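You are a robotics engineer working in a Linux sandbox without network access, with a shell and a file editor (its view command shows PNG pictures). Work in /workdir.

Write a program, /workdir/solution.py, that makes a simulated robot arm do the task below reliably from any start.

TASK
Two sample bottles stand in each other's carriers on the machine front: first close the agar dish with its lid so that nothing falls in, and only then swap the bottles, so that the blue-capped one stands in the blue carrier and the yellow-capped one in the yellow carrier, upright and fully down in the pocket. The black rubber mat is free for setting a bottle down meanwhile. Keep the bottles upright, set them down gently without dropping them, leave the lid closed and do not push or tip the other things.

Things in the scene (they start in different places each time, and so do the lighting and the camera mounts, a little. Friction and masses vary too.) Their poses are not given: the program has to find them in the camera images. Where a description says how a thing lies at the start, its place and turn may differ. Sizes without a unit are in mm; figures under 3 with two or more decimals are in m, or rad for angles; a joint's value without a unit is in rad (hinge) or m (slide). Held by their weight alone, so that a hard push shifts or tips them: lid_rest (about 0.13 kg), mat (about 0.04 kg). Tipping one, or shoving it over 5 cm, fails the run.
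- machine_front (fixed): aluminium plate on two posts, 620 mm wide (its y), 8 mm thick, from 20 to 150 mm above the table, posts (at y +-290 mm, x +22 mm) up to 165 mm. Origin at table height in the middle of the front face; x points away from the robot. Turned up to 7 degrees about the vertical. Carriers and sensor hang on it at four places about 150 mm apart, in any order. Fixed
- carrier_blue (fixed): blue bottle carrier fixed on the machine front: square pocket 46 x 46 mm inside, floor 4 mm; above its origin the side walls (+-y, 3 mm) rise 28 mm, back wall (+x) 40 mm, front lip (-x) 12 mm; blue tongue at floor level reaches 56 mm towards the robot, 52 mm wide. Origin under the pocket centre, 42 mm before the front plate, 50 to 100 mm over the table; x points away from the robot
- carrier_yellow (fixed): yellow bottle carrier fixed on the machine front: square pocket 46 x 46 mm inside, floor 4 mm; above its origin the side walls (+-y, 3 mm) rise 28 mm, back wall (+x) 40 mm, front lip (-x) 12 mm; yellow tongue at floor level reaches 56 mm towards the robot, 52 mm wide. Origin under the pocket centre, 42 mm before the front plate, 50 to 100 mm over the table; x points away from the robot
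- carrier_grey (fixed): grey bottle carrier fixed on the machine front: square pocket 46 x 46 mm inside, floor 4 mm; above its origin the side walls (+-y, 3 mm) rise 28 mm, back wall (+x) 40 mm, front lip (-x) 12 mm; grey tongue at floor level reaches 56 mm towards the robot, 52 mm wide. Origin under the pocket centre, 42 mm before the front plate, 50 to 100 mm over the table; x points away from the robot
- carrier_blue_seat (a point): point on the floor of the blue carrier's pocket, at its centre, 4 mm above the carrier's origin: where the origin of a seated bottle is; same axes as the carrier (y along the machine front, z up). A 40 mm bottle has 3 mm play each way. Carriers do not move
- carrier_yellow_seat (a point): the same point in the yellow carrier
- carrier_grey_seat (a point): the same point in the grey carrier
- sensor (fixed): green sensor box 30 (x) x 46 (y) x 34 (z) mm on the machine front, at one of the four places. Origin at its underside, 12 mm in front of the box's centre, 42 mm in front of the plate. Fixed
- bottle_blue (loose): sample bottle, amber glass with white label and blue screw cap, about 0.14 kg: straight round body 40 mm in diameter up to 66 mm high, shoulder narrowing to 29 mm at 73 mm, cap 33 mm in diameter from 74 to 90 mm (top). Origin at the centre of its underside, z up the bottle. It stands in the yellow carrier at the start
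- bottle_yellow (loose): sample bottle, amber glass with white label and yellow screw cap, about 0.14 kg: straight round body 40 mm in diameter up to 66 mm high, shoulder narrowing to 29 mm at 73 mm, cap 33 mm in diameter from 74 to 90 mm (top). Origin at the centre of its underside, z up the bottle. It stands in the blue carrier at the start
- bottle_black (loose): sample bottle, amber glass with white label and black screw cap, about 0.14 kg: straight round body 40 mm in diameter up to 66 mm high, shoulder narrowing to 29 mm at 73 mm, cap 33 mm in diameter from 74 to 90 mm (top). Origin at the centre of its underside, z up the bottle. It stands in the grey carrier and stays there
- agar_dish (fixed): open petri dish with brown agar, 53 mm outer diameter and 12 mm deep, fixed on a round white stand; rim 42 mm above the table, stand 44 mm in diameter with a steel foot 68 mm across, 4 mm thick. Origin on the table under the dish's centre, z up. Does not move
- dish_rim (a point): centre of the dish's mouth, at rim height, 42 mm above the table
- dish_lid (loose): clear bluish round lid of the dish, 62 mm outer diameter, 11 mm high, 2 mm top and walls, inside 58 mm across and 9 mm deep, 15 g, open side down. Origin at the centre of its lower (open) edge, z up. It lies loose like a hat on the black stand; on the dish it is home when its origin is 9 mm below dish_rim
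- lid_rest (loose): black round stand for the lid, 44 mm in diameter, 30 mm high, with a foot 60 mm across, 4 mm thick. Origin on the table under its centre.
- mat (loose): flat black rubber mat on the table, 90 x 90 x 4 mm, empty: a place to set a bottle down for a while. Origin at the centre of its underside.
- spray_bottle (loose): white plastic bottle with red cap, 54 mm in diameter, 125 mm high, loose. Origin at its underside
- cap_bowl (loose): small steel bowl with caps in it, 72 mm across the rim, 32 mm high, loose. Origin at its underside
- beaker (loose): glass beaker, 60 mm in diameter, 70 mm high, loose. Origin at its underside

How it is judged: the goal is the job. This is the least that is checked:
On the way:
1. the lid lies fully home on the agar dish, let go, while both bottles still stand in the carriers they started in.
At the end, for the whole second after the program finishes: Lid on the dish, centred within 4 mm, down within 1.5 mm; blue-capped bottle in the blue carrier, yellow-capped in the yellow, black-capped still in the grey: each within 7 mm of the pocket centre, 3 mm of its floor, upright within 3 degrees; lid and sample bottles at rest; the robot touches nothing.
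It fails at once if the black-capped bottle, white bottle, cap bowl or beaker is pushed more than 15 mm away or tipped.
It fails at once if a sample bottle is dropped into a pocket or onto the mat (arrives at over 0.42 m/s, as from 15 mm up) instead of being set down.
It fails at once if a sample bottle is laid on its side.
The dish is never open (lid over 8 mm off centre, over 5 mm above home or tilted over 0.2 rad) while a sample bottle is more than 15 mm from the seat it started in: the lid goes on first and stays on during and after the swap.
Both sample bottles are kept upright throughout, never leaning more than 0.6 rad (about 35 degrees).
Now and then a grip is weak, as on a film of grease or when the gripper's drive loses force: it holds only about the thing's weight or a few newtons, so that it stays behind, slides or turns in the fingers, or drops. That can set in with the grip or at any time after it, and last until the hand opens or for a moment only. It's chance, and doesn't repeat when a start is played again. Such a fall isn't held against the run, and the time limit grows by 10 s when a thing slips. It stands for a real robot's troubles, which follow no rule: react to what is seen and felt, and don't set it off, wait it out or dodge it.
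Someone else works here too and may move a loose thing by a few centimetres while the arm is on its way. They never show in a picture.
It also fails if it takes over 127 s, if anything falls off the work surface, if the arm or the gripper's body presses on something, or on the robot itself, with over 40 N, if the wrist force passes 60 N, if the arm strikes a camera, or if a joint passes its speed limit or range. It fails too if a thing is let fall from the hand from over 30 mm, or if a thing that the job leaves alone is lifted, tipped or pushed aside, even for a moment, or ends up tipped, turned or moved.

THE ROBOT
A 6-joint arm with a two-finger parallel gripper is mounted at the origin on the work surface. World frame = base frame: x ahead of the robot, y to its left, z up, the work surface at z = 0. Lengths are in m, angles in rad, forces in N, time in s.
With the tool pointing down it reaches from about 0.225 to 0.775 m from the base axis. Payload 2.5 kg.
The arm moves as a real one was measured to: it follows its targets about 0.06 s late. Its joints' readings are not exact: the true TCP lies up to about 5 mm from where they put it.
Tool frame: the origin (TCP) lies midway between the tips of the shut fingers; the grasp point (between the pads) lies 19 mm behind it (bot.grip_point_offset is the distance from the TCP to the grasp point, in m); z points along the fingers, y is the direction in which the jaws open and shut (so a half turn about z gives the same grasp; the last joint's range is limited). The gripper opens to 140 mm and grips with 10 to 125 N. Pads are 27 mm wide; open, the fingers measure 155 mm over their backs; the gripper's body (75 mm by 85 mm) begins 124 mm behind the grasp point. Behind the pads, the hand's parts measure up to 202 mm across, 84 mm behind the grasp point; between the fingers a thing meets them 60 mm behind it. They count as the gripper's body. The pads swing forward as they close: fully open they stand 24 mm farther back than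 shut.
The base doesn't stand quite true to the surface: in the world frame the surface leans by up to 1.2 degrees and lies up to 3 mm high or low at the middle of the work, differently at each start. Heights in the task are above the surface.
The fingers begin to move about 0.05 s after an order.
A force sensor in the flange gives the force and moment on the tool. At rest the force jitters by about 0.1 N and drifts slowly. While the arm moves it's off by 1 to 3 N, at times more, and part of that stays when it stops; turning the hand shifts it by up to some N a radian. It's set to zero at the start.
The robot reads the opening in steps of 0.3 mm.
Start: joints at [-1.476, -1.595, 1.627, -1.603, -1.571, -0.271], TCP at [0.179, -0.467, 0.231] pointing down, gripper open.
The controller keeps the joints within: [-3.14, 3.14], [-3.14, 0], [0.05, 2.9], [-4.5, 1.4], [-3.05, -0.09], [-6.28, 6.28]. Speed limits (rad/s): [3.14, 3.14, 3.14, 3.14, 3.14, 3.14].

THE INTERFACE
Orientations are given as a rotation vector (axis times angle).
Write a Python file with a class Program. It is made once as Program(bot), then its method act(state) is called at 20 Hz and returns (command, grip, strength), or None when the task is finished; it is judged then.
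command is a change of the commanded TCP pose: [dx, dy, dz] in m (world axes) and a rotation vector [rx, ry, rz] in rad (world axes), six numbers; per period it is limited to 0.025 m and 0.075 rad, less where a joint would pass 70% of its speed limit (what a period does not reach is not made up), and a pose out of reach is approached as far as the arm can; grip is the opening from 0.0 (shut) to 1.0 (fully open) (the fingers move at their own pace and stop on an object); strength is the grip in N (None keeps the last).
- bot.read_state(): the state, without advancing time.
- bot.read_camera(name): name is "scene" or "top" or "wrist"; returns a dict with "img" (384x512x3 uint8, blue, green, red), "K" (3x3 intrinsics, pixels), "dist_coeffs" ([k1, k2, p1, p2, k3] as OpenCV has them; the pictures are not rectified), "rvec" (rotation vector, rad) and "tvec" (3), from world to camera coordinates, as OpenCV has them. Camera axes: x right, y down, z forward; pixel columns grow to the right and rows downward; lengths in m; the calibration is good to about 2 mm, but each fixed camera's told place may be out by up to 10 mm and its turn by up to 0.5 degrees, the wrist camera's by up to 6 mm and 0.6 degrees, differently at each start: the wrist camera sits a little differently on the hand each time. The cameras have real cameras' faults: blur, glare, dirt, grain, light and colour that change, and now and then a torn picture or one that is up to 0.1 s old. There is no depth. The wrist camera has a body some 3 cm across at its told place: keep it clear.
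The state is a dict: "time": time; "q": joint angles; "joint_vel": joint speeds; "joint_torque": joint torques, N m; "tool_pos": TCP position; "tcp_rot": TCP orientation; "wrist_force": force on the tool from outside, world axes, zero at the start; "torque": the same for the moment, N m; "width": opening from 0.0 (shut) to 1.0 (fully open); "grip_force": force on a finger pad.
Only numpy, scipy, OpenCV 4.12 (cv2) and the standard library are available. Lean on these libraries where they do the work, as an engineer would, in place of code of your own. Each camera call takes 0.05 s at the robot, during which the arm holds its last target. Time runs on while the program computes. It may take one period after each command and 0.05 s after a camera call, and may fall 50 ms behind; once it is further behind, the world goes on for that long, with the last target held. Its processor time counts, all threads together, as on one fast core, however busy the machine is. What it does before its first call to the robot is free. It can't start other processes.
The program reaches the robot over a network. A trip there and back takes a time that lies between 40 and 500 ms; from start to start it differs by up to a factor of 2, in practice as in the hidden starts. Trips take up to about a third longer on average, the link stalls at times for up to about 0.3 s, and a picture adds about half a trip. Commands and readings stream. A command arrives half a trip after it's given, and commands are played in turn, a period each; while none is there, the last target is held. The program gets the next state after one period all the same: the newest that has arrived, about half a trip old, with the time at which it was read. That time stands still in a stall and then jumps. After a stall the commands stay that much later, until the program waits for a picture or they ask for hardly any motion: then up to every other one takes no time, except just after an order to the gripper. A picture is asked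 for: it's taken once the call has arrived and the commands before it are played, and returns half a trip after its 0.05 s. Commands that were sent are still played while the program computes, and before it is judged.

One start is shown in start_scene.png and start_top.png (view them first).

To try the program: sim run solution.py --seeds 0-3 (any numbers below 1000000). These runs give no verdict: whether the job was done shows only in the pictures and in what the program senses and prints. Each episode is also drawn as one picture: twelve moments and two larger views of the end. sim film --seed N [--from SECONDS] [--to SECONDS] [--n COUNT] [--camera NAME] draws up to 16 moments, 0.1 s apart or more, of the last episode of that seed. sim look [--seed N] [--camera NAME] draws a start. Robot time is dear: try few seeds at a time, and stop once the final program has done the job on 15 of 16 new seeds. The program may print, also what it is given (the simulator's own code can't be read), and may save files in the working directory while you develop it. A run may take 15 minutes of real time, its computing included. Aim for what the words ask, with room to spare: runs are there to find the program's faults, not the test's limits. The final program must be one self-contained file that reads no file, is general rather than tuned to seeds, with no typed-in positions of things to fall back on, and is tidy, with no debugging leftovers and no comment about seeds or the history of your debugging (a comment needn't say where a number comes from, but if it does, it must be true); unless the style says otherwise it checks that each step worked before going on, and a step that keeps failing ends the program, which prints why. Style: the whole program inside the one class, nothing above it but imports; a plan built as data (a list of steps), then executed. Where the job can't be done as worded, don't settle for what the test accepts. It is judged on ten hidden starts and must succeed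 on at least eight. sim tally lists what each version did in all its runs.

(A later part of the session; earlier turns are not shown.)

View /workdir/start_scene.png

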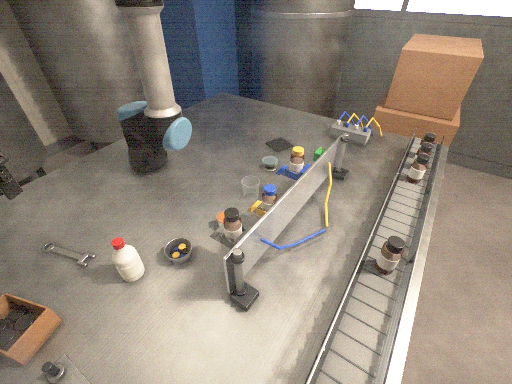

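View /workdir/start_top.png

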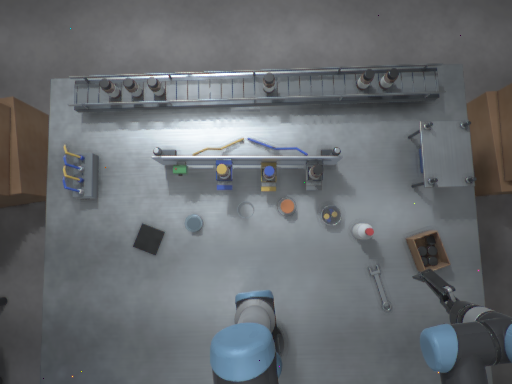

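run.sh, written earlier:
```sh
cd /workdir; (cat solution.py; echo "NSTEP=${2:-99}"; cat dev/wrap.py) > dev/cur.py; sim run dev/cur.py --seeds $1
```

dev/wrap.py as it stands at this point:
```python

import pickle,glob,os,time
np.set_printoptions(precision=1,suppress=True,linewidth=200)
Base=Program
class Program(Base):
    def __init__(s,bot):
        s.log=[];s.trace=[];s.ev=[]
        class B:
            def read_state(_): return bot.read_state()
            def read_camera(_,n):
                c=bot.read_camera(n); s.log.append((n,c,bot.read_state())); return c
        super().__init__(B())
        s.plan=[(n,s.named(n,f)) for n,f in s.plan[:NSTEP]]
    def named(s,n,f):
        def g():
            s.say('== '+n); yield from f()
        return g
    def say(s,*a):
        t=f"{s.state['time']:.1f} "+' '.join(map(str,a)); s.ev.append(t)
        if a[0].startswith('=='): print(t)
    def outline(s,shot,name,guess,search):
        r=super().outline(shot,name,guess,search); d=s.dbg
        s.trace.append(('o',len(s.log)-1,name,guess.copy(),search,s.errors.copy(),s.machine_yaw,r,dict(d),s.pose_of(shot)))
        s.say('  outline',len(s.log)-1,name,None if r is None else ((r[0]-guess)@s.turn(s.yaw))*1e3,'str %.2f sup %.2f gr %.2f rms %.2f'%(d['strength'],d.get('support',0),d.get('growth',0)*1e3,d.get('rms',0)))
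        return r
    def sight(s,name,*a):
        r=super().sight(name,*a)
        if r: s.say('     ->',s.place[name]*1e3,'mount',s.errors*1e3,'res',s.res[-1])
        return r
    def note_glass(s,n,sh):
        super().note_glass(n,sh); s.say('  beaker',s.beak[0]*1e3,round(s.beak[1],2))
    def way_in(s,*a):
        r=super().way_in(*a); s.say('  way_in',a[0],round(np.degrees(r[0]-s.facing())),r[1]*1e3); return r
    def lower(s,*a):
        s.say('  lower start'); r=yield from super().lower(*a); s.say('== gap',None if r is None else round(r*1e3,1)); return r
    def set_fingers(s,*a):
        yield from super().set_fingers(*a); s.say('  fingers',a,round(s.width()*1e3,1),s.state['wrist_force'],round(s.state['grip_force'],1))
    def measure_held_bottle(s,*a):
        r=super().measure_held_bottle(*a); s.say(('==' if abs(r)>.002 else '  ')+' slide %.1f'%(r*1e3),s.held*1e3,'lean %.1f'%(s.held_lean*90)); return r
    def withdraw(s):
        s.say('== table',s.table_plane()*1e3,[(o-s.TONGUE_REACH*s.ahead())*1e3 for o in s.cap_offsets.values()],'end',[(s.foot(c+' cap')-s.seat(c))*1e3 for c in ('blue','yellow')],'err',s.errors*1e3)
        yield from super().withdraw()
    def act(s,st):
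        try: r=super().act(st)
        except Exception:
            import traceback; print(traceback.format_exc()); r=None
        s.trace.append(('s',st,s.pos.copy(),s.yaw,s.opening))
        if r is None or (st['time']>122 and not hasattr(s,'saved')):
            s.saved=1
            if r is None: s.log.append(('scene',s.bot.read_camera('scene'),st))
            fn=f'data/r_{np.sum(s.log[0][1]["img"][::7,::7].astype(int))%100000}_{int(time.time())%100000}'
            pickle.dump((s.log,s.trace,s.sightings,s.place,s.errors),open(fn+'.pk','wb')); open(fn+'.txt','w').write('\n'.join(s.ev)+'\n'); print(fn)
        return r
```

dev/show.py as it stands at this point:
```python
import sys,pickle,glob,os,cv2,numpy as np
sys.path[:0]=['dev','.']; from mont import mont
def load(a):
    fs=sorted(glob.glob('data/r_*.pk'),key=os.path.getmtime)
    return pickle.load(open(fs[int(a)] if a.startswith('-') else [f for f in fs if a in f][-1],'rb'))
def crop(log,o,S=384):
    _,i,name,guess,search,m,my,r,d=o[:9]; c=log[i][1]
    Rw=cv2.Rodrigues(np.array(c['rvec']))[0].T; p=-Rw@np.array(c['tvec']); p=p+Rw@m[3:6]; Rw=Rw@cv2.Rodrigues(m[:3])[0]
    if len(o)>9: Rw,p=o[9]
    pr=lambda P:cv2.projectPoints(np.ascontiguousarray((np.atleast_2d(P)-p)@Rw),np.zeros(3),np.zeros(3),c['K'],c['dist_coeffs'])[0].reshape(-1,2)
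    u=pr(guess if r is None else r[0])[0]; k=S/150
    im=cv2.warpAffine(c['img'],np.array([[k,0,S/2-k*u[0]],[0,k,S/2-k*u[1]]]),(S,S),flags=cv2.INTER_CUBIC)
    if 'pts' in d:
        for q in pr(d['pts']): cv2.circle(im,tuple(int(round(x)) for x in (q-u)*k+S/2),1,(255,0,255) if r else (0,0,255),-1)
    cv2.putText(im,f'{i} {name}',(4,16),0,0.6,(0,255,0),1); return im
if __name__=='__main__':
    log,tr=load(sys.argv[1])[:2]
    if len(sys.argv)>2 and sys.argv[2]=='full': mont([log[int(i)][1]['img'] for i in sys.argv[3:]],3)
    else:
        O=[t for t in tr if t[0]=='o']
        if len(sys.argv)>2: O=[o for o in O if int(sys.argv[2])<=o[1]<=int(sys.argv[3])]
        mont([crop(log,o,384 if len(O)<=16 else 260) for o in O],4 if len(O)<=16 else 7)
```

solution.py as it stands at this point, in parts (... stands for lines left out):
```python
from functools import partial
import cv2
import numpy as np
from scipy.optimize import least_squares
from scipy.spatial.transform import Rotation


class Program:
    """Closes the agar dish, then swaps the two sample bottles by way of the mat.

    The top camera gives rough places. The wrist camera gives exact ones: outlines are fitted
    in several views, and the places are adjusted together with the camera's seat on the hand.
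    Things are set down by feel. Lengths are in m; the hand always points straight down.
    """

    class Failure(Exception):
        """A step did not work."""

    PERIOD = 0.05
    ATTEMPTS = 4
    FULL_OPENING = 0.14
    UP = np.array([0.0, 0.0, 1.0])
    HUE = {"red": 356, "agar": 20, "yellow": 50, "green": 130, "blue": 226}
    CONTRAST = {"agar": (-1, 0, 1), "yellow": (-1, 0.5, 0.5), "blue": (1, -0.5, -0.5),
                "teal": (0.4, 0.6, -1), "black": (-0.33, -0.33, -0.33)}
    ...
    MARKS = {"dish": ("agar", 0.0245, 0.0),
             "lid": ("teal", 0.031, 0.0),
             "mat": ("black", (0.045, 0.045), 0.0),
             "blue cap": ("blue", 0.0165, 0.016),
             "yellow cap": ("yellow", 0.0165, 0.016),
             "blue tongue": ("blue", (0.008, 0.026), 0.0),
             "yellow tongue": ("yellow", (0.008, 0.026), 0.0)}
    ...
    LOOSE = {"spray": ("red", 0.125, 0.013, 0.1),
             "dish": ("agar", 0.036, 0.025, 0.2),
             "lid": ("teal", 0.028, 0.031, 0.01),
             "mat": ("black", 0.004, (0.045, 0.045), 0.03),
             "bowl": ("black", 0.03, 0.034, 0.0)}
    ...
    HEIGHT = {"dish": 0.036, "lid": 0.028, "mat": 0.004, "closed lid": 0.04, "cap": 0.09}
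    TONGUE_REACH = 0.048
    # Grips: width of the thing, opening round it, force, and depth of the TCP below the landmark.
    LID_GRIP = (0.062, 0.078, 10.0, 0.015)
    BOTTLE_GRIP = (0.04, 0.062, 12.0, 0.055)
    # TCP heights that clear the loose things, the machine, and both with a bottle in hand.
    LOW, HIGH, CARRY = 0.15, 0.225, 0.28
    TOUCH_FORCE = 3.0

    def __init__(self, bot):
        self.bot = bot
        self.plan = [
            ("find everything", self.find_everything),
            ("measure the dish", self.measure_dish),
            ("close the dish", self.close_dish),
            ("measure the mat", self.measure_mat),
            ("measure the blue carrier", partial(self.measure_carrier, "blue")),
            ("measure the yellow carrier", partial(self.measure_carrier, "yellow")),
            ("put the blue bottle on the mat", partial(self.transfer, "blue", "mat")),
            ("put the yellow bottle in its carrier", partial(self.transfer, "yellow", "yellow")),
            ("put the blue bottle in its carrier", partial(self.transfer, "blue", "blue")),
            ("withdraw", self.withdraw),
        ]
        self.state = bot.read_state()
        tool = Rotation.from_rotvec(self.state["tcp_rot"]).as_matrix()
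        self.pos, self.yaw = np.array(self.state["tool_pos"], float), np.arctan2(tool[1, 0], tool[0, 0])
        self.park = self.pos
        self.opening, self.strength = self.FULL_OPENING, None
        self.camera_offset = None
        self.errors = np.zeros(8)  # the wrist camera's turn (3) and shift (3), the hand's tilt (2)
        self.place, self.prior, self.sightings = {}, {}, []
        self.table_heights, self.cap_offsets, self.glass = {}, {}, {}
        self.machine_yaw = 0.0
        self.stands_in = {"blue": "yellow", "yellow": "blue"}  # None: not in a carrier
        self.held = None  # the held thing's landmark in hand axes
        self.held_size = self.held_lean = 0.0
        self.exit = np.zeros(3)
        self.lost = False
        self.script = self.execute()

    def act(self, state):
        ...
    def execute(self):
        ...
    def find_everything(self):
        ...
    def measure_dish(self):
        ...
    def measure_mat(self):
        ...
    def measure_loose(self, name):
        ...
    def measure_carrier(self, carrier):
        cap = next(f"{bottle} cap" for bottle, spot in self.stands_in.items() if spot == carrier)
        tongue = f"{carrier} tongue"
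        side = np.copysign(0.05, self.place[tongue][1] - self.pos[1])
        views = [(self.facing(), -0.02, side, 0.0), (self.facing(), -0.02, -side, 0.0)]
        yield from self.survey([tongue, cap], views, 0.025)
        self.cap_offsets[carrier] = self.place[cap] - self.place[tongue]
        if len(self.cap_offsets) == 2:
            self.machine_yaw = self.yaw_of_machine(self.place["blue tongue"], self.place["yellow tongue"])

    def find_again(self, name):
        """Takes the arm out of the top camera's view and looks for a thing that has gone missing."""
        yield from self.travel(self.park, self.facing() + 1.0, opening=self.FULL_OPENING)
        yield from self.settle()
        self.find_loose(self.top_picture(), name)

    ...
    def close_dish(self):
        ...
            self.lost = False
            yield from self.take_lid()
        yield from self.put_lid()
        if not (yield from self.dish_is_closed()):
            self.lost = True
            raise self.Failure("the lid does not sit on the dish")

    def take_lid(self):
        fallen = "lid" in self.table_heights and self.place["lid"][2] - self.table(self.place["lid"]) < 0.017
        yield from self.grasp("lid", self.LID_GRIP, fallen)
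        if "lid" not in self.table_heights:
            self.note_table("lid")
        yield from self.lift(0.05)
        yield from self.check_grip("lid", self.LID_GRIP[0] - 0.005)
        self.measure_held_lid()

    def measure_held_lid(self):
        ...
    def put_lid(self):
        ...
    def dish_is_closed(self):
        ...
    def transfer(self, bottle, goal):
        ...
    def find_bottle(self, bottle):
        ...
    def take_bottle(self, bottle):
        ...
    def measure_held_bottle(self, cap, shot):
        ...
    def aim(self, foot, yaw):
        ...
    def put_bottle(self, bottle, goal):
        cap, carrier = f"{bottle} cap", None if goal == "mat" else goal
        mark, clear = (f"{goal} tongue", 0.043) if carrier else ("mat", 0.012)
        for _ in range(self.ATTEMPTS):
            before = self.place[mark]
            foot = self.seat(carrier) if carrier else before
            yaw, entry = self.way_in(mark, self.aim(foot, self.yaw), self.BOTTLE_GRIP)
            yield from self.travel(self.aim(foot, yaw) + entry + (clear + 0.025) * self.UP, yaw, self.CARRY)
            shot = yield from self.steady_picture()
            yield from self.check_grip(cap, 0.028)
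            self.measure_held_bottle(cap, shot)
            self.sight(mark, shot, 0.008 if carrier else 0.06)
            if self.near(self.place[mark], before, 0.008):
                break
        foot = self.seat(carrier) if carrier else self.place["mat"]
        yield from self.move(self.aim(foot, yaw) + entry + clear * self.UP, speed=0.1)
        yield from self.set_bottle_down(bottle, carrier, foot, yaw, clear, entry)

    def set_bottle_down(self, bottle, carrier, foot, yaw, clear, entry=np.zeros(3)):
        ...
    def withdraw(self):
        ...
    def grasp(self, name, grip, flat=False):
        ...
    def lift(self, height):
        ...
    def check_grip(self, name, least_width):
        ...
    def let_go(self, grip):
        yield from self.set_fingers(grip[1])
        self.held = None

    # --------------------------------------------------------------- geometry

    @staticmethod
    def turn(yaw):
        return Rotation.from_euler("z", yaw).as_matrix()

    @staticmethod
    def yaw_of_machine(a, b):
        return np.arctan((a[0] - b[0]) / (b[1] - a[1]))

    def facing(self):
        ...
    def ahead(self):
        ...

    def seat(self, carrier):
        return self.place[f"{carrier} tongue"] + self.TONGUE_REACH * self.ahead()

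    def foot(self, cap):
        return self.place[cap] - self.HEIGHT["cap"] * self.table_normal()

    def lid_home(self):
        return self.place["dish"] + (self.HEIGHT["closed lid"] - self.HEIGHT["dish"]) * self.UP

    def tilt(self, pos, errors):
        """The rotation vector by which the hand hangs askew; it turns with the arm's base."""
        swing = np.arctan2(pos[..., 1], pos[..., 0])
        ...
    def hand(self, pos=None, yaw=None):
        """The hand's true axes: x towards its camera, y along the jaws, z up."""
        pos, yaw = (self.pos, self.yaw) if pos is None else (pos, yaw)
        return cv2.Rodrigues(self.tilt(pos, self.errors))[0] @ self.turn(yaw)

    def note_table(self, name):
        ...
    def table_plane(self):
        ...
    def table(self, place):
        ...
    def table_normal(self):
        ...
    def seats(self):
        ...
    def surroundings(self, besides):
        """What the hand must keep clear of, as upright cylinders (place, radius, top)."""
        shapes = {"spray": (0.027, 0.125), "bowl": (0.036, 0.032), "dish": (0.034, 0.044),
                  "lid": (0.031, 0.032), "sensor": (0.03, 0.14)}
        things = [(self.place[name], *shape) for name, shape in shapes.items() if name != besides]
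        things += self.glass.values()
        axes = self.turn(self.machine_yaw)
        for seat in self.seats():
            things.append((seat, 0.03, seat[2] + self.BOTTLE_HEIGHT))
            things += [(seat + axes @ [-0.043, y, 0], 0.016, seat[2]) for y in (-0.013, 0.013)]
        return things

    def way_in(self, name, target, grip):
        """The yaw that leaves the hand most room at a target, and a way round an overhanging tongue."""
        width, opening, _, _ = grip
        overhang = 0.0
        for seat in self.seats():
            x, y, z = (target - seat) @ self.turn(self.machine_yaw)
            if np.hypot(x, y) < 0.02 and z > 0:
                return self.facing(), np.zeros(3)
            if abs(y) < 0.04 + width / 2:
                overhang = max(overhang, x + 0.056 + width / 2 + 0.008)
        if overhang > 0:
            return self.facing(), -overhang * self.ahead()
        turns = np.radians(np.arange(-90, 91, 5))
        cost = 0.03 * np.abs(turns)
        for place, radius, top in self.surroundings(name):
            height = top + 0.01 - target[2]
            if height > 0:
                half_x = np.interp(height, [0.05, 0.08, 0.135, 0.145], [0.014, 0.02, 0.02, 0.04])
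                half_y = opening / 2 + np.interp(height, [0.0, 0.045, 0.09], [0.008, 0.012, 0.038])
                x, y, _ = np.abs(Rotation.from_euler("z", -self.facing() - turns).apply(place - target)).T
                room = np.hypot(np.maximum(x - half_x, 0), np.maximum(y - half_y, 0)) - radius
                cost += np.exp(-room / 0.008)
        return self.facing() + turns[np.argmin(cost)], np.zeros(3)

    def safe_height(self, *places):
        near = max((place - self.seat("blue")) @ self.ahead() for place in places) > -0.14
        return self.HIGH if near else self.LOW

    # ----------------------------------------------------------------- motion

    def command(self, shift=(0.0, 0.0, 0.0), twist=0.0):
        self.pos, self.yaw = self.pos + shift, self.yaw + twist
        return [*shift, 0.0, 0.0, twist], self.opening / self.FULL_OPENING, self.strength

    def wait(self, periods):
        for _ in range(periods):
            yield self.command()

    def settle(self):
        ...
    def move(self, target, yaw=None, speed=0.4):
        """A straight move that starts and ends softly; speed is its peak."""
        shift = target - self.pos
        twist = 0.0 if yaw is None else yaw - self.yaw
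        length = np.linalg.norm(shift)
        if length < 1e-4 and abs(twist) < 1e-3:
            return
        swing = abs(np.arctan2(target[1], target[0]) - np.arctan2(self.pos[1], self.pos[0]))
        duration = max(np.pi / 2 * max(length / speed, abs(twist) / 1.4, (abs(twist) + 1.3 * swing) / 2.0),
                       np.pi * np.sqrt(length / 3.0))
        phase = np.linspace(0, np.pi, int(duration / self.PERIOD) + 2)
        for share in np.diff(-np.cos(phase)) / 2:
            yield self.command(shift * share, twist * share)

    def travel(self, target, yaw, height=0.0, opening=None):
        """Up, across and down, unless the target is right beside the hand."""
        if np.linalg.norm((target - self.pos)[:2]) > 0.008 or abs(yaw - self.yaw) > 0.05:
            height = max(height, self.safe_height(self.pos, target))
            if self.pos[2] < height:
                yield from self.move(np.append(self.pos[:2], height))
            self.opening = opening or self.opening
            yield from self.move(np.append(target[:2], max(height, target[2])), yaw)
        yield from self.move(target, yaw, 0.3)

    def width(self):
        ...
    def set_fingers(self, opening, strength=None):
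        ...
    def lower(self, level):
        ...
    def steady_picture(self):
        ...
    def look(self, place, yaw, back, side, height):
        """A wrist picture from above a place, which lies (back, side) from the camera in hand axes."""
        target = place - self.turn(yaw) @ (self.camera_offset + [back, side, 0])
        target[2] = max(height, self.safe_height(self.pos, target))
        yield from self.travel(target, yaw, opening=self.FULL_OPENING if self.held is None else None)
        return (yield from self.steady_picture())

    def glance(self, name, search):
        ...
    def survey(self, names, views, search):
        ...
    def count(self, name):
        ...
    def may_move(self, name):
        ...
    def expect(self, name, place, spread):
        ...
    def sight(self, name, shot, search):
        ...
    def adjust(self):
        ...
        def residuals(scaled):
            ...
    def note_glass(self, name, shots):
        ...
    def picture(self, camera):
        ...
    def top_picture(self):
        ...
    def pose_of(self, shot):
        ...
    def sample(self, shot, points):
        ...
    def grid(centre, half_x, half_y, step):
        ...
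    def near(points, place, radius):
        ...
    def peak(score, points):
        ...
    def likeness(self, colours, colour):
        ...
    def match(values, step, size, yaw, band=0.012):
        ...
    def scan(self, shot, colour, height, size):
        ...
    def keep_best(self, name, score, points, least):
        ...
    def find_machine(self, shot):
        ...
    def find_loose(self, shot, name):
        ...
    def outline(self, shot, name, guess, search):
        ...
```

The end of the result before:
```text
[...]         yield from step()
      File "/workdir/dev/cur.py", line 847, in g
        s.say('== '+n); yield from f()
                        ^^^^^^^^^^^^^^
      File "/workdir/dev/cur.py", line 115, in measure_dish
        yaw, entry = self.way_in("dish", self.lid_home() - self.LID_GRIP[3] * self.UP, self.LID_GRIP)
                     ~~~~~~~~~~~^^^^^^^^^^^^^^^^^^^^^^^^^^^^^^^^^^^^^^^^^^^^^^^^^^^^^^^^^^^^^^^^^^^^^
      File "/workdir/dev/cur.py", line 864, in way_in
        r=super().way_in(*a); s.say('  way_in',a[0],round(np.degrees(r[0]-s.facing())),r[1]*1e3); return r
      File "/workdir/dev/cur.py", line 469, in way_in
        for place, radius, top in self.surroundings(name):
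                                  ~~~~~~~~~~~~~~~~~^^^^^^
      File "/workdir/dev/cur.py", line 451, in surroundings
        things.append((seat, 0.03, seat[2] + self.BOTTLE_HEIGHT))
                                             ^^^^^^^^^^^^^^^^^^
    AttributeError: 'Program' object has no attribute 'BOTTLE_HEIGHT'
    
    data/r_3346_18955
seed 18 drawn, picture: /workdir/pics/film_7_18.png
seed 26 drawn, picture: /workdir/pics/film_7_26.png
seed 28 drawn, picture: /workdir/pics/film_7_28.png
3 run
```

```bash
cd /workdir; sed -i 's/self.BOTTLE_HEIGHT/self.HEIGHT["cap"]/' solution.py; cat > dev/lint.py <<'E'
import ast
t=ast.parse(open('solution.py').read()); c=[n for n in t.body if isinstance(n,ast.ClassDef)][0]
d=set();u=set()
for n in c.body:
    if hasattr(n,'name'): d.add(n.name)
    if isinstance(n,ast.Assign): d|={x.id for x in ast.walk(n) if isinstance(x,ast.Name) and isinstance(x.ctx,ast.Store)}
for n in ast.walk(c):
    if isinstance(n,ast.Attribute) and isinstance(n.value,ast.Name) and n.value.id=='self': (d if isinstance(n.ctx,ast.Store) else u).add(n.attr)
print('undefined',u-d,'unused',d-u)
E
python3 dev/lint.py; wc solution.py; bash dev/run.sh 28; cat $(ls -t data/r_*.txt | head -1)
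```

```text
undefined set() unused {'res', 'act', 'held_size', '__init__', 'beak'}
  830  4738 42655 solution.py
seed 28: stopped at 18.19 s: the arm or the gripper's body pressed on something with over 40 N (gripper body on carrier_grey_c1) (18.19 s, 0.22 s of it while the program computed)
  peaks (forces smoothed over 0.04 s; joint_speed as a share of its limit): {'wrist_N': 43.01, 'joint_speed': 0.43}
  printed:
    0.0 == find everything
    1.4 == measure the dish
    10.6 == close the dish
seed 28 drawn, picture: /workdir/pics/film_8_28.png
1 run
0.0 == find everything
2.4 == measure the dish
5.0   outline 4 dish [7.3 6.9 0. ] str 0.83 sup 0.97 gr -0.30 rms 0.26
5.0      -> [433.9  54.6  38.4] mount [-0.3  0.3  0.   0.1  0.1  0.1  0.2  0.3] res [0. 0.]
6.5   outline 5 dish [-1.1  1.1  0. ] str 0.89 sup 0.98 gr -0.38 rms 0.15
6.5      -> [433.5  56.7  35.8] mount [-1.9  0.9 -4.9  0.2  0.1  0.   3.1  1. ] res [ 0.1 -0.3]
9.8   outline 6 dish [-9.  10.8  0. ] str 0.87 sup 1.00 gr -0.03 rms 0.21
9.8      -> [435.6  49.   35.6] mount [ 4.6  3.6 -5.9  1.8 -4.6 -0.9  4.2  0.2] res [ 0.1 -0.1]
11.4   outline 7 dish [ 0.9 -0.1  0. ] str 0.87 sup 0.97 gr -0.41 rms 0.19
11.4      -> [435.4  50.1  35.7] mount [ 4.1  3.1 -3.5  1.9 -4.7 -0.9  8.6 -0.7] res [-0.   0.2]
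11.4   beaker [405.4 118.1  70. ] 0.18
```

```bash
cd /workdir; sim film --seed 28 --from 15.5 --to 18.2 --n 6 --camera wrist;  sim film --seed 28 --from 16.5 --to 18.2 --n 4 --camera scene; ls -t pics | head -3
python3 - <<'E'
w=open('dev/wrap.py').read()
w=w.replace("        s.log=[];s.trace=[];s.ev=[]\n","""        fn=s.fn=f'data/r_{int(time.time()*1000)%100000000}_{os.getpid()}'; print(fn)
        f=open(fn+'.pk','wb'); g=open(fn+'.txt','w')
        class L(list):
            def append(_,x): list.append(_,x); pickle.dump((_.k,x),f); f.flush()
        class T:
            def append(_,x): g.write(x+'\\n'); g.flush()
        s.log=L();s.log.k=0;s.trace=L();s.trace.k=1;s.ev=T()
""")
a=w.index("        if r is None or (st"); w=w[:a]+"        if r is None: s.bot.read_camera('scene')\n        return r\n"
open('dev/wrap.py','w').write(w)
w=open('dev/show.py').read()
w=w.replace("    return pickle.load(open(fs[int(a)] if a.startswith('-') else [f for f in fs if a in f][-1],'rb'))","""    f=open(fs[int(a)] if a.startswith('-') else [f for f in fs if a in f][-1],'rb'); out=([],[])
    while True:
        try: r=pickle.load(f)
        except Exception: return out
        if len(r)>2: return r
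        out[r[0]].append(r[1])""")
open('dev/show.py','w').write(w)
E
```

```text
picture: /workdir/pics/part_0_28.png
picture: /workdir/pics/part_1_28.png
part_1_28.png
part_0_28.png
film_8_28.png
```

View /workdir/pics/part_0_28.png

View /workdir/pics/part_1_28.png

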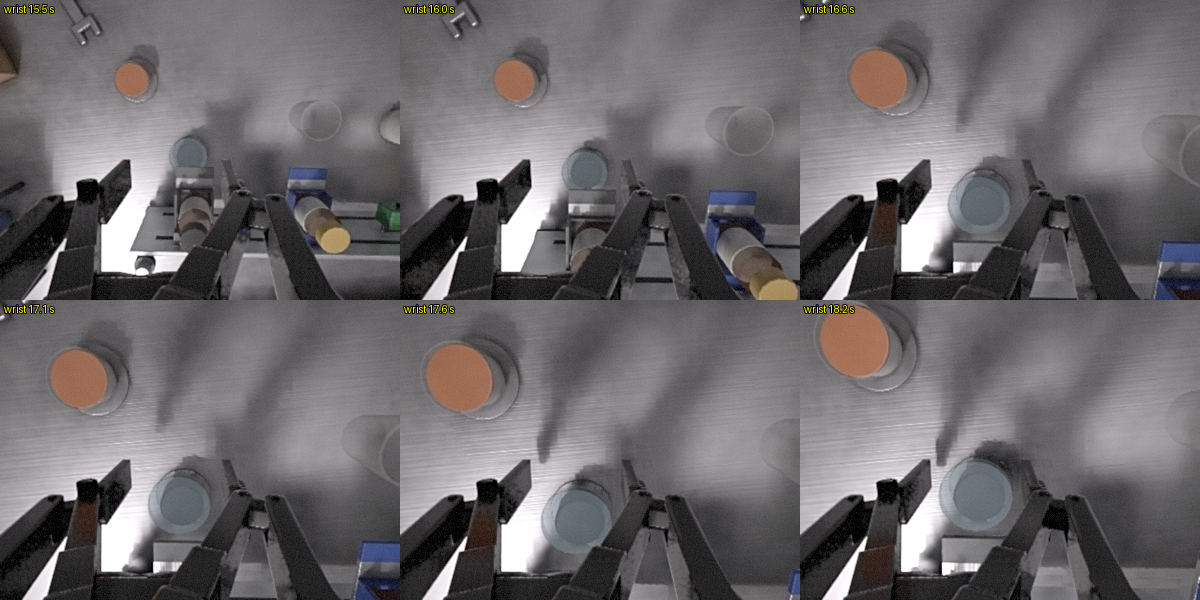

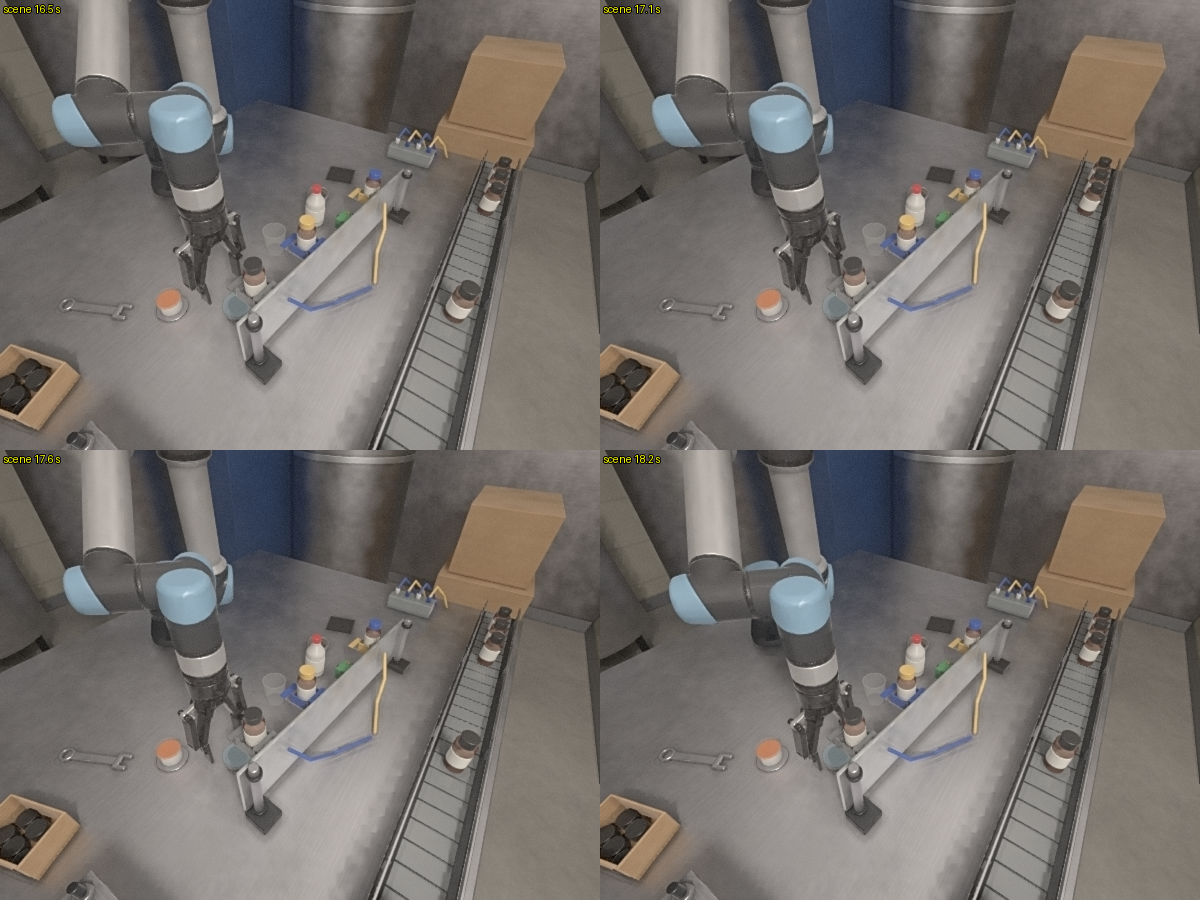

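```bash
cd /workdir; python3 - <<'E'
s=open('solution.py').read()
def rep(a,b,n=1):
    global s
    assert s.count(a)>=1,a
    s=s.replace(a,b)
rep('''            ("close the dish", self.close_dish),
            ("measure the mat", self.measure_mat),
''','')
rep('''            ("put the blue bottle on the mat"''','''            ("close the dish", self.close_dish),
            ("measure the mat", self.measure_mat),
            ("put the blue bottle on the mat"''')
rep("        self.park = self.pos\n","        self.pitch = self.wanted_pitch = 0.0  # about the jaws' axis, leaning towards the camera\n        self.park = self.pos\n")
rep("    TOUCH_FORCE = 3.0\n","    TOUCH_FORCE = 3.0\n    DUCK = 0.42  # the pitch at which the hand reaches under a carrier's tongue\n")
rep('''    def take_lid(self):
''','''    def take_lid(self):
        if max(self.overhang(self.place[name]) for name in ("lid", "dish")) > -0.028:
            self.wanted_pitch = self.DUCK
''')
rep('''        pos, yaw = (self.pos, self.yaw) if pos is None else (pos, yaw)
        return cv2.Rodrigues(self.tilt(pos, self.errors))[0] @ self.turn(yaw)''','''        pos, yaw = (self.pos, self.yaw) if pos is None else (pos, yaw)
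        return cv2.Rodrigues(self.tilt(pos, self.errors))[0] @ self.turn(yaw, self.pitch)''')
rep('''    def turn(yaw):
        return Rotation.from_euler("z", yaw).as_matrix()''','''    def turn(yaw, pitch=0.0):
        return Rotation.from_euler("ZY", [yaw, pitch]).as_matrix()''')
a=s.index('    def way_in'); b=s.index('        turns = np.radians')
s=s[:a]+'''    def overhang(self, place):
        """How far a place lies behind the front edge of a tongue that the hand could meet there."""
        offsets = [(place - seat) @ self.turn(self.machine_yaw) for seat in self.seats()]
        return max([x + 0.056 for x, y, _ in offsets if abs(y) < 0.11], default=-1.0)

    def way_in(self, name, target, grip):
        """The yaw that leaves the hand most room at a target, and a way round an overhanging tongue."""
        width, opening, _, _ = grip
        if any(self.near(target, seat, 0.02) and target[2] > seat[2] for seat in self.seats()):
            return self.facing(), np.zeros(3)
        detour = self.overhang(target) + width / 2 + 0.006
        if detour > 0:
            return self.facing(), -detour * self.ahead()
'''+s[b:]
rep('''                x, y, _ = np.abs(Rotation.from_euler("z", -self.facing() - turns).apply(place - target)).T
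                room = np.hypot(np.maximum(x - half_x, 0), np.maximum(y - half_y, 0)) - radius
''','''                x, y, _ = Rotation.from_euler("z", -self.facing() - turns).apply(place - target).T
                x -= np.clip(x, 0, height * np.tan(self.wanted_pitch))
                room = np.hypot(np.maximum(abs(x) - half_x, 0), np.maximum(abs(y) - half_y, 0)) - radius
''')
rep('''    def command(self, shift=(0.0, 0.0, 0.0), twist=0.0):
        self.pos, self.yaw = self.pos + shift, self.yaw + twist
        return [*shift, 0.0, 0.0, twist], self''','''    def command(self, shift=(0.0, 0.0, 0.0), twist=0.0, nod=0.0):
        before = self.turn(self.yaw, self.pitch)
        self.pos, self.yaw, self.pitch = self.pos + shift, self.yaw + twist, self.pitch + nod
        rotation = Rotation.from_matrix(self.turn(self.yaw, self.pitch) @ before.T).as_rotvec()
        return [*shift, *rotation], self''')
rep('''        twist = 0.0 if yaw is None else yaw - self.yaw
        length = np.linalg.norm(shift)
        if length < 1e-4 and abs(twist) < 1e-3:''','''        twist, nod = (0.0, 0.0) if yaw is None else (yaw - self.yaw, self.wanted_pitch - self.pitch)
        length, angle = np.linalg.norm(shift), np.hypot(twist, 2 * nod)
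        if length < 1e-4 and angle < 1e-3:''')
rep("abs(twist) / 1.4, (abs(twist) + 1.3 * swing)","angle / 1.4, (angle + 1.3 * swing)")
rep("twist * share)","twist * share, nod * share)")
rep('''        if np.linalg.norm((target - self.pos)[:2]) > 0.008 or abs(yaw - self.yaw) > 0.05:''','''        if not self.near(target, self.pos, 0.008) or np.hypot(yaw - self.yaw, self.wanted_pitch - self.pitch) > 0.05:''')
rep('''        target = place - self.turn(yaw) @ (self.camera_offset''','''        self.wanted_pitch = 0.0
        target = place - self.turn(yaw) @ (self.camera_offset''')
rep('''        yield from self.travel(self.park,''','''        self.wanted_pitch = 0.0
        yield from self.travel(self.park,''')
rep('''    def lid_home(self):''','''    def landing(self, carrier):
        """Where a bottle's foot is to go: a carrier's seat, or on the mat and clear of the tongues."""
        if carrier:
            return self.seat(carrier)
        return self.place["mat"] - np.clip(self.overhang(self.place["mat"]) + 0.035, 0, 0.02) * self.ahead()

    def lid_home(self):''')
rep('foot = self.seat(carrier) if carrier else before','foot = self.landing(carrier)')
rep('foot = self.seat(carrier) if carrier else self.place["mat"]','foot = self.landing(carrier)')
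rep("the hand always points straight down.","yaw is the direction from the TCP to the camera.")
rep('''        self.cap_offsets[carrier] = self.place[cap] - self.place[tongue]
        if len(self.cap_offsets) == 2:
            self.machine_yaw = self.yaw_of_machine(self.place["blue tongue"], self.place["yellow tongue"])''','''        self.cap_offsets[carrier] = self.place[cap] - self.place[tongue]
        if len(self.cap_offsets) == 2:
            self.machine_yaw = self.yaw_of_machine(self.place["blue tongue"], self.place["yellow tongue"])''')
open('solution.py','w').write(s)
E
python3 dev/lint.py; bash dev/run.sh 28; cat $(ls -t data/r_*.txt | head -1)
```

```text
undefined set() unused {'__init__', 'res', 'act', 'held_size', 'beak'}
seed 28: ran (107.62 s, 0.33 s of it while the program computed)
  peaks (forces smoothed over 0.04 s; joint_speed as a share of its limit): {'wrist_N': 24.39, 'joint_speed': 0.55}
  printed:
    data/r_19109098_14348
    0.0 == find everything
    1.4 == measure the dish
    10.5 == measure the blue carrier
    14.6 == measure the yellow carrier
    18.1 == close the dish
    32.9 == gap 3.7
    35.5 == measure the mat
    40.7 == put the blue bottle on the mat
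    53.2 == gap 3.4
    55.0 == put the yellow bottle in its carrier
    61.8 == slide 12.2 [-0.7 -0.2 42.8] lean 0.9
    64.5 == gap -1.3
    put the yellow bottle in its carrier, attempt 1: the bottle slid in the fingers and was put back
    66.4 == put the yellow bottle in its carrier
    70.3 == slide 5.9 [-0.6  0.1 49.2] lean 1.0
    72.8 == gap -0.2
    put the yellow bottle in its carrier, attempt 2: the bottle slid in the fingers and was put back
    74.7 == put the yellow bottle in its carrier
    86.2 == gap -1.3
    88.1 == put the blue bottle in its carrier
    102.8 == gap -1.9
    104.7 == withdraw
    104.7 == table [-7.1 11.3 -8.4] [array([-2.1, -0.1, 92.9]), array([-0.6, -1.2, 89.6])] end [array([-1.5, -0.8, -1.8]), array([-0.3, -0.9,  0.2])] err [-5.9 -1.3  0.   2.8  1.2  1.7  9.8 -1. ]
    Done: the dish is closed and the bottles are swapped.
seed 28 drawn, picture: /workdir/pics/film_9_28.png
1 run
0.0 == find everything
1.4 == measure the dish
2.6   outline 4 dish [14.7 -6.   0. ] str 0.87 sup 0.98 gr -0.47 rms 0.22
2.6      -> [ 368.8 -336.1   35.3] mount [-0.6 -0.2 -0.1 -0.1  0.3  0.1  0.4  0.4] res [-0.  0.]
4.0   outline 5 dish [0.5 0.9 0. ] str 0.77 sup 0.97 gr 0.13 rms 0.22
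4.0      -> [ 369.4 -336.4   32.3] mount [-0.2 -0.3  0.8 -0.1  0.3  0.   0.4 -0.4] res [-0.   0.1]
7.0   outline 6 dish [7.2 1.4 0. ] str 0.86 sup 1.00 gr -0.18 rms 0.31
7.0      -> [ 365.5 -334.8   31.7] mount [-3.1  2.4  1.6  1.4  2.2  0.4  0.1 -1. ] res [0.  0.1]
8.3   outline 7 dish [ 0.2 -2.1  0. ] str 0.77 sup 0.95 gr 0.10 rms 0.22
8.3      -> [ 367.4 -333.2   35.1] mount [-3.5  0.8  0.6  2.   2.5  0.6  8.3 -4.5] res [-0.4  0.1]
8.3   beaker [ 311.4 -439.2   70. ] 0.18
8.3   way_in dish 0 [0. 0. 0.]
10.5   outline 8 dish [-0.3 -0.4  0. ] str 0.74 sup 1.00 gr -0.21 rms 0.18
10.5      -> [ 367.7 -332.9   35.1] mount [-4.1  1.6  0.7  1.6  2.3  0.5 10.  -4.7] res [-0. -0.]
10.5 == measure the blue carrier
13.4   outline 9 blue tongue [-4.  13.7  0. ] str 0.85 sup 0.77 gr 0.47 rms 0.47
13.4      -> [520.5 -94.1  84.2] mount [-4.1  1.6  0.6  1.7  2.3  0.6 10.1 -4.7] res [ 0. -0.]
13.4   outline 9 yellow cap [-6.1 18.5  0. ] str 0.53 sup 1.00 gr 0.74 rms 0.08
13.4      -> [ 568.  -100.3  179. ] mount [-4.1  1.5  0.6  1.7  2.3  0.7 10.2 -4.7] res [ 0. -0.]
14.6   outline 10 blue tongue [-0.2 -3.5  0. ] str 0.56 sup 0.80 gr 1.41 rms 0.28
14.6      -> [520.2 -92.1  95.1] mount [-3.9  2.  -0.1  1.5  2.3  0.8 10.2 -5. ] res [-0.  -0.3]
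14.6   outline 10 yellow cap [ 0.5 -3.8  0. ] str 0.57 sup 1.00 gr 0.17 rms 0.14
14.6      -> [565.7 -98.  187.8] mount [-4.1  1.7  1.3  1.5  2.2  0.9  9.7 -4.9] res [0.  0.6]
14.6 == measure the yellow carrier
16.9   outline 11 yellow tongue [-10.7   8.8   0. ] str 0.62 sup 0.98 gr -0.05 rms 0.16
16.9      -> [554.6 204.   83.5] mount [-4.1  1.7  1.3  1.6  2.2  0.9  9.8 -4.8] res [ 0. -0.]
16.9   outline 11 blue cap [-8.3  9.1  0. ] str 0.75 sup 1.00 gr -0.91 rms 0.14
16.9      -> [598.6 198.9 176.3] mount [-4.1  1.7  1.3  1.6  2.2  1.   9.8 -4.8] res [ 0. -0.]
18.1   outline 12 yellow tongue [-0.1  3.6  0. ] str 0.38 sup 0.95 gr -0.34 rms 0.23
18.1      -> [555.2 202.   71. ] mount [-4.1  1.4  1.6  1.7  2.2  0.9  9.9 -4.8] res [0.1 0.4]
18.1   outline 12 blue cap [-0.4  5.9  0. ] str 0.82 sup 1.00 gr -1.19 rms 0.05
18.1      -> [602.4 195.1 160.7] mount [-4.   1.5  2.   1.6  2.3  0.7  9.8 -5.1] res [0.  0.4]
18.1 == close the dish
20.6   outline 13 lid [-5.6 13.   0. ] str 0.03 sup 0.55 gr 0.93 rms 0.78
20.6      -> [ 498.3 -259.2   25.4] mount [-4.   1.4  2.   1.6  2.3  0.7  9.9 -5. ] res [ 0. -0.]
21.9   outline 14 lid [0.5 2.3 0. ] str 0.03 sup 0.45 gr 0.94 rms 0.62
21.9      -> [ 497.4 -260.2   33. ] mount [-4.   1.9  1.8  1.5  2.3  0.8  9.7 -5.4] res [-0.   0.4]
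21.9   beaker [ 533.4 -166.2   70. ] 0.29
21.9   way_in lid 0 [-42.   5.   0.]
24.5   outline 15 lid [1.3 0.5 0. ] str 0.03 sup 0.61 gr -0.02 rms 0.72
24.5      -> [ 497.2 -260.8   30.9] mount [-4.7  1.5  2.1  1.5  1.6  2.3  8.2 -5.2] res [0.4 0.1]
26.9   fingers (0.0, 10.0) 62.2 [-3.2  0.9  1.1] 10.1
28.9   outline 16 lid [-0.1  0.3  0. ] str 0.04 sup 0.80 gr -0.10 rms 0.60
28.9   way_in dish 0 [0. 0. 0.]
32.0   lower start
32.9 == gap 3.7
33.5   fingers (0.078,) 78.1 [-2.4  0.4 -0.1] 0.0
35.5   outline 17 lid [-0.6  0.9  0. ] str 0.04 sup 0.64 gr 1.01 rms 0.59
35.5 == measure the mat
39.2   outline 18 mat [-10.6  10.3   0. ] str 0.62 sup 0.89 gr -0.24 rms 0.38
39.2      -> [434.  367.6   9.5] mount [-4.7  1.5  2.1  1.5  1.6  2.4  8.2 -5.2] res [ 0. -0.]
40.7   outline 19 mat [-0.1  4.5  0. ] str 0.64 sup 0.98 gr -0.91 rms 0.32
40.7      -> [434.7 365.3  -2.7] mount [-4.6  1.4  2.   1.5  1.7  2.3  8.4 -5.1] res [0. 0.]
40.7   beaker [456.7 295.3  70. ] 0.39
40.7 == put the blue bottle on the mat
40.7   way_in blue cap 0 [0. 0. 0.]
43.0   outline 20 blue cap [-0.5  0.4  0. ] str 0.91 sup 1.00 gr -0.56 rms 0.08
43.0      -> [601.8 194.4 159.4] mount [-8.2  1.5  3.4  1.3  0.1  2.3  5.6 -3.8] res [ 0.9 -1. ]
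44.9   fingers (0.0, 12.0) 39.2 [-1.3  1.2  0.7] 14.0
44.9   outline 21 blue cap [0.2 1.5 0. ] str 0.34 sup 1.00 gr -0.56 rms 0.09
46.3   outline 22 blue cap [ 0.3 -0.1  0. ] str 0.66 sup 1.00 gr -0.63 rms 0.12
46.3    slide 0.6 [ 0.2  1.5 54.4] lean 1.0
48.2   outline 23 mat [-0.4 -0.5  0. ] str 0.58 sup 0.91 gr 0.10 rms 0.37
48.2      -> [434.6 364.7  -2.4] mount [-8.   0.9  3.1  1.6  0.2  2.2  6.2 -3.1] res [-0.7 -0.5]
48.2   way_in mat -60 [0. 0. 0.]
51.0   outline 24 blue cap [-0.3 -0.1  0. ] str 0.69 sup 1.00 gr -0.57 rms 0.15
51.0    slide -0.6 [ 0.2  1.3 55. ] lean 1.0
51.0   outline 24 mat [0.5 1.2 0. ] str 0.40 sup 0.61 gr 0.19 rms 0.24
51.0      -> [433.7 365.3  -1.8] mount [-7.7 -2.   1.5  3.1  0.2  2.6  9.6 -1.3] res [0.4 0.3]
52.2   lower start
53.2 == gap 3.4
53.4   outline 25 blue cap [ 0.3 -1.3  0. ] str 0.78 sup 1.00 gr -0.56 rms 0.11
53.4    slide 0.7 [ 0.2  0.1 54.3] lean 1.0
54.3   fingers (0.062,) 61.9 [-1.8  0.7 -0.1] 0.0
55.0   outline 26 blue cap [0.3 1.3 0. ] str 0.92 sup 1.00 gr -0.31 rms 0.18
55.0      -> [433.6 365.4  90.9] mount [-5.9 -1.5  0.8  2.9  0.9  2.7 10.  -1.1] res [0. 0.]
55.0 == put the yellow bottle in its carrier
55.0   way_in yellow cap 0 [0. 0. 0.]
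58.5   outline 27 yellow cap [-0.3  0.1  0. ] str 0.47 sup 1.00 gr -0.54 rms 0.07
58.5      -> [565.3 -97.6 186.3] mount [-6.4 -1.6  0.8  2.9  0.8  2.7 10.  -1.2] res [ 0.5 -1.2]
60.5   fingers (0.0, 12.0) 39.5 [-1.9  1.   0.9] 12.8
60.5   outline 28 yellow cap [-0.7  0.1  0. ] str 0.29 sup 0.82 gr -0.92 rms 0.11
61.8   outline 29 yellow cap None str 0.23 sup 0.80 gr -4.13 rms 0.29
61.8   outline 29 yellow cap [-1.2 -0.1  0. ] str 0.28 sup 0.78 gr -0.97 rms 0.16
61.8 == slide 12.2 [-0.7 -0.2 42.8] lean 0.9
62.9   lower start
64.5 == gap -1.3
64.7   outline 30 yellow cap [-0.4  0.4  0. ] str 0.34 sup 0.80 gr -0.89 rms 0.11
64.7    slide -1.0 [-0.7  0.  43.8] lean 0.9
65.7   fingers (0.062,) 61.9 [-2.  -0.1  0.9] 0.0
66.4   outline 31 yellow cap [ 0.6 -0.4  0. ] str 0.49 sup 1.00 gr -0.49 rms 0.09
66.4      -> [565.1 -99.1 186. ] mount [-5.7 -1.1  0.   2.7  1.3  1.4 10.  -1.1] res [-0.  0.]
66.4 == put the yellow bottle in its carrier
66.4   way_in yellow cap 0 [0. 0. 0.]
67.1   outline 32 yellow cap [-0.1  0.   0. ] str 0.62 sup 1.00 gr -0.35 rms 0.10
67.1      -> [565.1 -99.1 186. ] mount [-5.7 -1.1 -0.   2.8  1.3  1.4 10.  -1.1] res [ 0.  -0.4]
69.0   fingers (0.0, 12.0) 38.9 [-1.4  0.9  0.1] 14.1
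69.0   outline 33 yellow cap [-0.6  0.4  0. ] str 0.33 sup 0.82 gr -0.58 rms 0.13
70.3   outline 34 yellow cap [ 2.5 -0.9  0. ] str 0.23 sup 0.82 gr -1.52 rms 0.18
70.3 == slide 5.9 [-0.6  0.1 49.2] lean 1.0
71.6   lower start
72.8 == gap -0.2
73.1   outline 35 yellow cap [-0.3  0.3  0. ] str 0.32 sup 0.82 gr -0.64 rms 0.06
73.1    slide -0.6 [-0.6  0.4 49.8] lean 1.0
74.0   fingers (0.062,) 61.9 [-1.8  0.5  1.1] 0.0
74.7   outline 36 yellow cap [ 0.3 -0.6  0. ] str 0.48 sup 1.00 gr -0.46 rms 0.09
74.7      -> [ 564.6 -100.2  186.4] mount [-5.7 -1.1 -0.   2.7  1.3  1.5 10.  -1.1] res [-0.  0.]
74.7 == put the yellow bottle in its carrier
74.7   way_in yellow cap 0 [0. 0. 0.]
75.4   outline 37 yellow cap [-0.1  0.   0. ] str 0.63 sup 1.00 gr -0.43 rms 0.09
75.4      -> [ 564.6 -100.2  186.4] mount [-5.7 -1.1 -0.   2.7  1.3  1.5 10.  -1.1] res [-0.  -0.2]
77.4   fingers (0.0, 12.0) 38.9 [-1.9  0.7  1.1] 14.0
77.4   outline 38 yellow cap [-0.7  0.3  0. ] str 0.29 sup 0.82 gr -0.74 rms 0.09
78.7   outline 39 yellow cap [ 0.2 -0.4  0. ] str 0.22 sup 0.80 gr -1.13 rms 0.11
78.7    slide 0.4 [-0.7 -0.  54.6] lean 0.9
78.7   way_in yellow tongue 0 [0. 0. 0.]
81.7   outline 40 yellow cap [0.7 0.4 0. ] str 0.45 sup 1.00 gr -0.60 rms 0.11
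81.7    slide 1.6 [-0.7  0.5 53. ] lean 0.9
81.7   outline 40 yellow tongue [-0.1  0.1  0. ] str 0.63 sup 1.00 gr 0.33 rms 0.20
81.7      -> [554.7 201.7  69.5] mount [-6.  -1.2  0.1  2.8  1.2  1.4  9.9 -1.1] res [ 0.2 -0.3]
82.7   lower start
86.2 == gap -1.3
86.4   outline 41 yellow cap [-0.6  0.1  0. ] str 0.30 sup 0.85 gr -0.41 rms 0.14
86.4    slide -1.4 [-0.7  0.4 54.5] lean 0.9
87.4   fingers (0.062,) 61.9 [-2.5 -0.1  0.6] 0.0
88.1   outline 42 yellow cap [ 0.6 -0.4  0. ] str 0.45 sup 1.00 gr -0.45 rms 0.09
88.1      -> [601.1 195.9 159.7] mount [-5.9 -1.2  0.1  2.8  1.2  1.4  9.9 -1.1] res [-0.  0.]
88.1 == put the blue bottle in its carrier
88.1   way_in blue cap -60 [0. 0. 0.]
91.0   outline 43 blue cap [-0.1 -0.   0. ] str 0.91 sup 1.00 gr -0.32 rms 0.17
91.0      -> [433.7 365.   90.9] mount [-6.  -1.2  0.1  2.8  1.2  1.4  9.9 -1.1] res [-0.2 -0.3]
93.0   fingers (0.0, 12.0) 39.5 [-1.5  2.   1.1] 12.9
93.0   outline 44 blue cap [-1.2  0.6  0. ] str 0.77 sup 1.00 gr -0.41 rms 0.11
94.4   outline 45 blue cap [0.2 0.3 0. ] str 0.75 sup 1.00 gr -0.54 rms 0.09
94.4    slide 0.4 [-1.2  1.  54.7] lean 2.0
94.4   way_in blue tongue 0 [0. 0. 0.]
98.2   outline 46 blue cap [ 0.4 -0.3  0. ] str 0.21 sup 0.90 gr -0.23 rms 0.18
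98.2    slide 0.8 [-1.2  0.7 53.8] lean 2.0
98.2   outline 46 blue tongue [0.2 0.7 0. ] str 0.89 sup 1.00 gr 0.10 rms 0.28
98.2      -> [519.3 -92.2  96.2] mount [-5.9 -1.4  0.   2.8  1.2  1.7  9.8 -1. ] res [1.5 0.4]
99.2   lower start
102.8 == gap -1.9
103.0   outline 47 blue cap [-0.  -0.2  0. ] str 0.32 sup 0.79 gr -0.16 rms 0.11
103.0    slide -0.1 [-1.2  0.5 53.9] lean 2.0
104.0   fingers (0.062,) 61.9 [-1.3  0.6  1.1] 0.0
104.7   outline 48 blue cap [ 0.4 -0.3  0. ] str 0.66 sup 0.82 gr -0.29 rms 0.17
104.7      -> [564.4 -97.9 184.4] mount [-5.9 -1.3  0.   2.8  1.2  1.7  9.8 -1. ] res [-0.  0.]
104.7 == withdraw
104.7 == table [-7.1 11.3 -8.4] [array([-2.1, -0.1, 92.9]), array([-0.6, -1.2, 89.6])] end [array([-1.5, -0.8, -1.8]), array([-0.3, -0.9,  0.2])] err [-5.9 -1.3  0.   2.8  1.2  1.7  9.8 -1. ]
```

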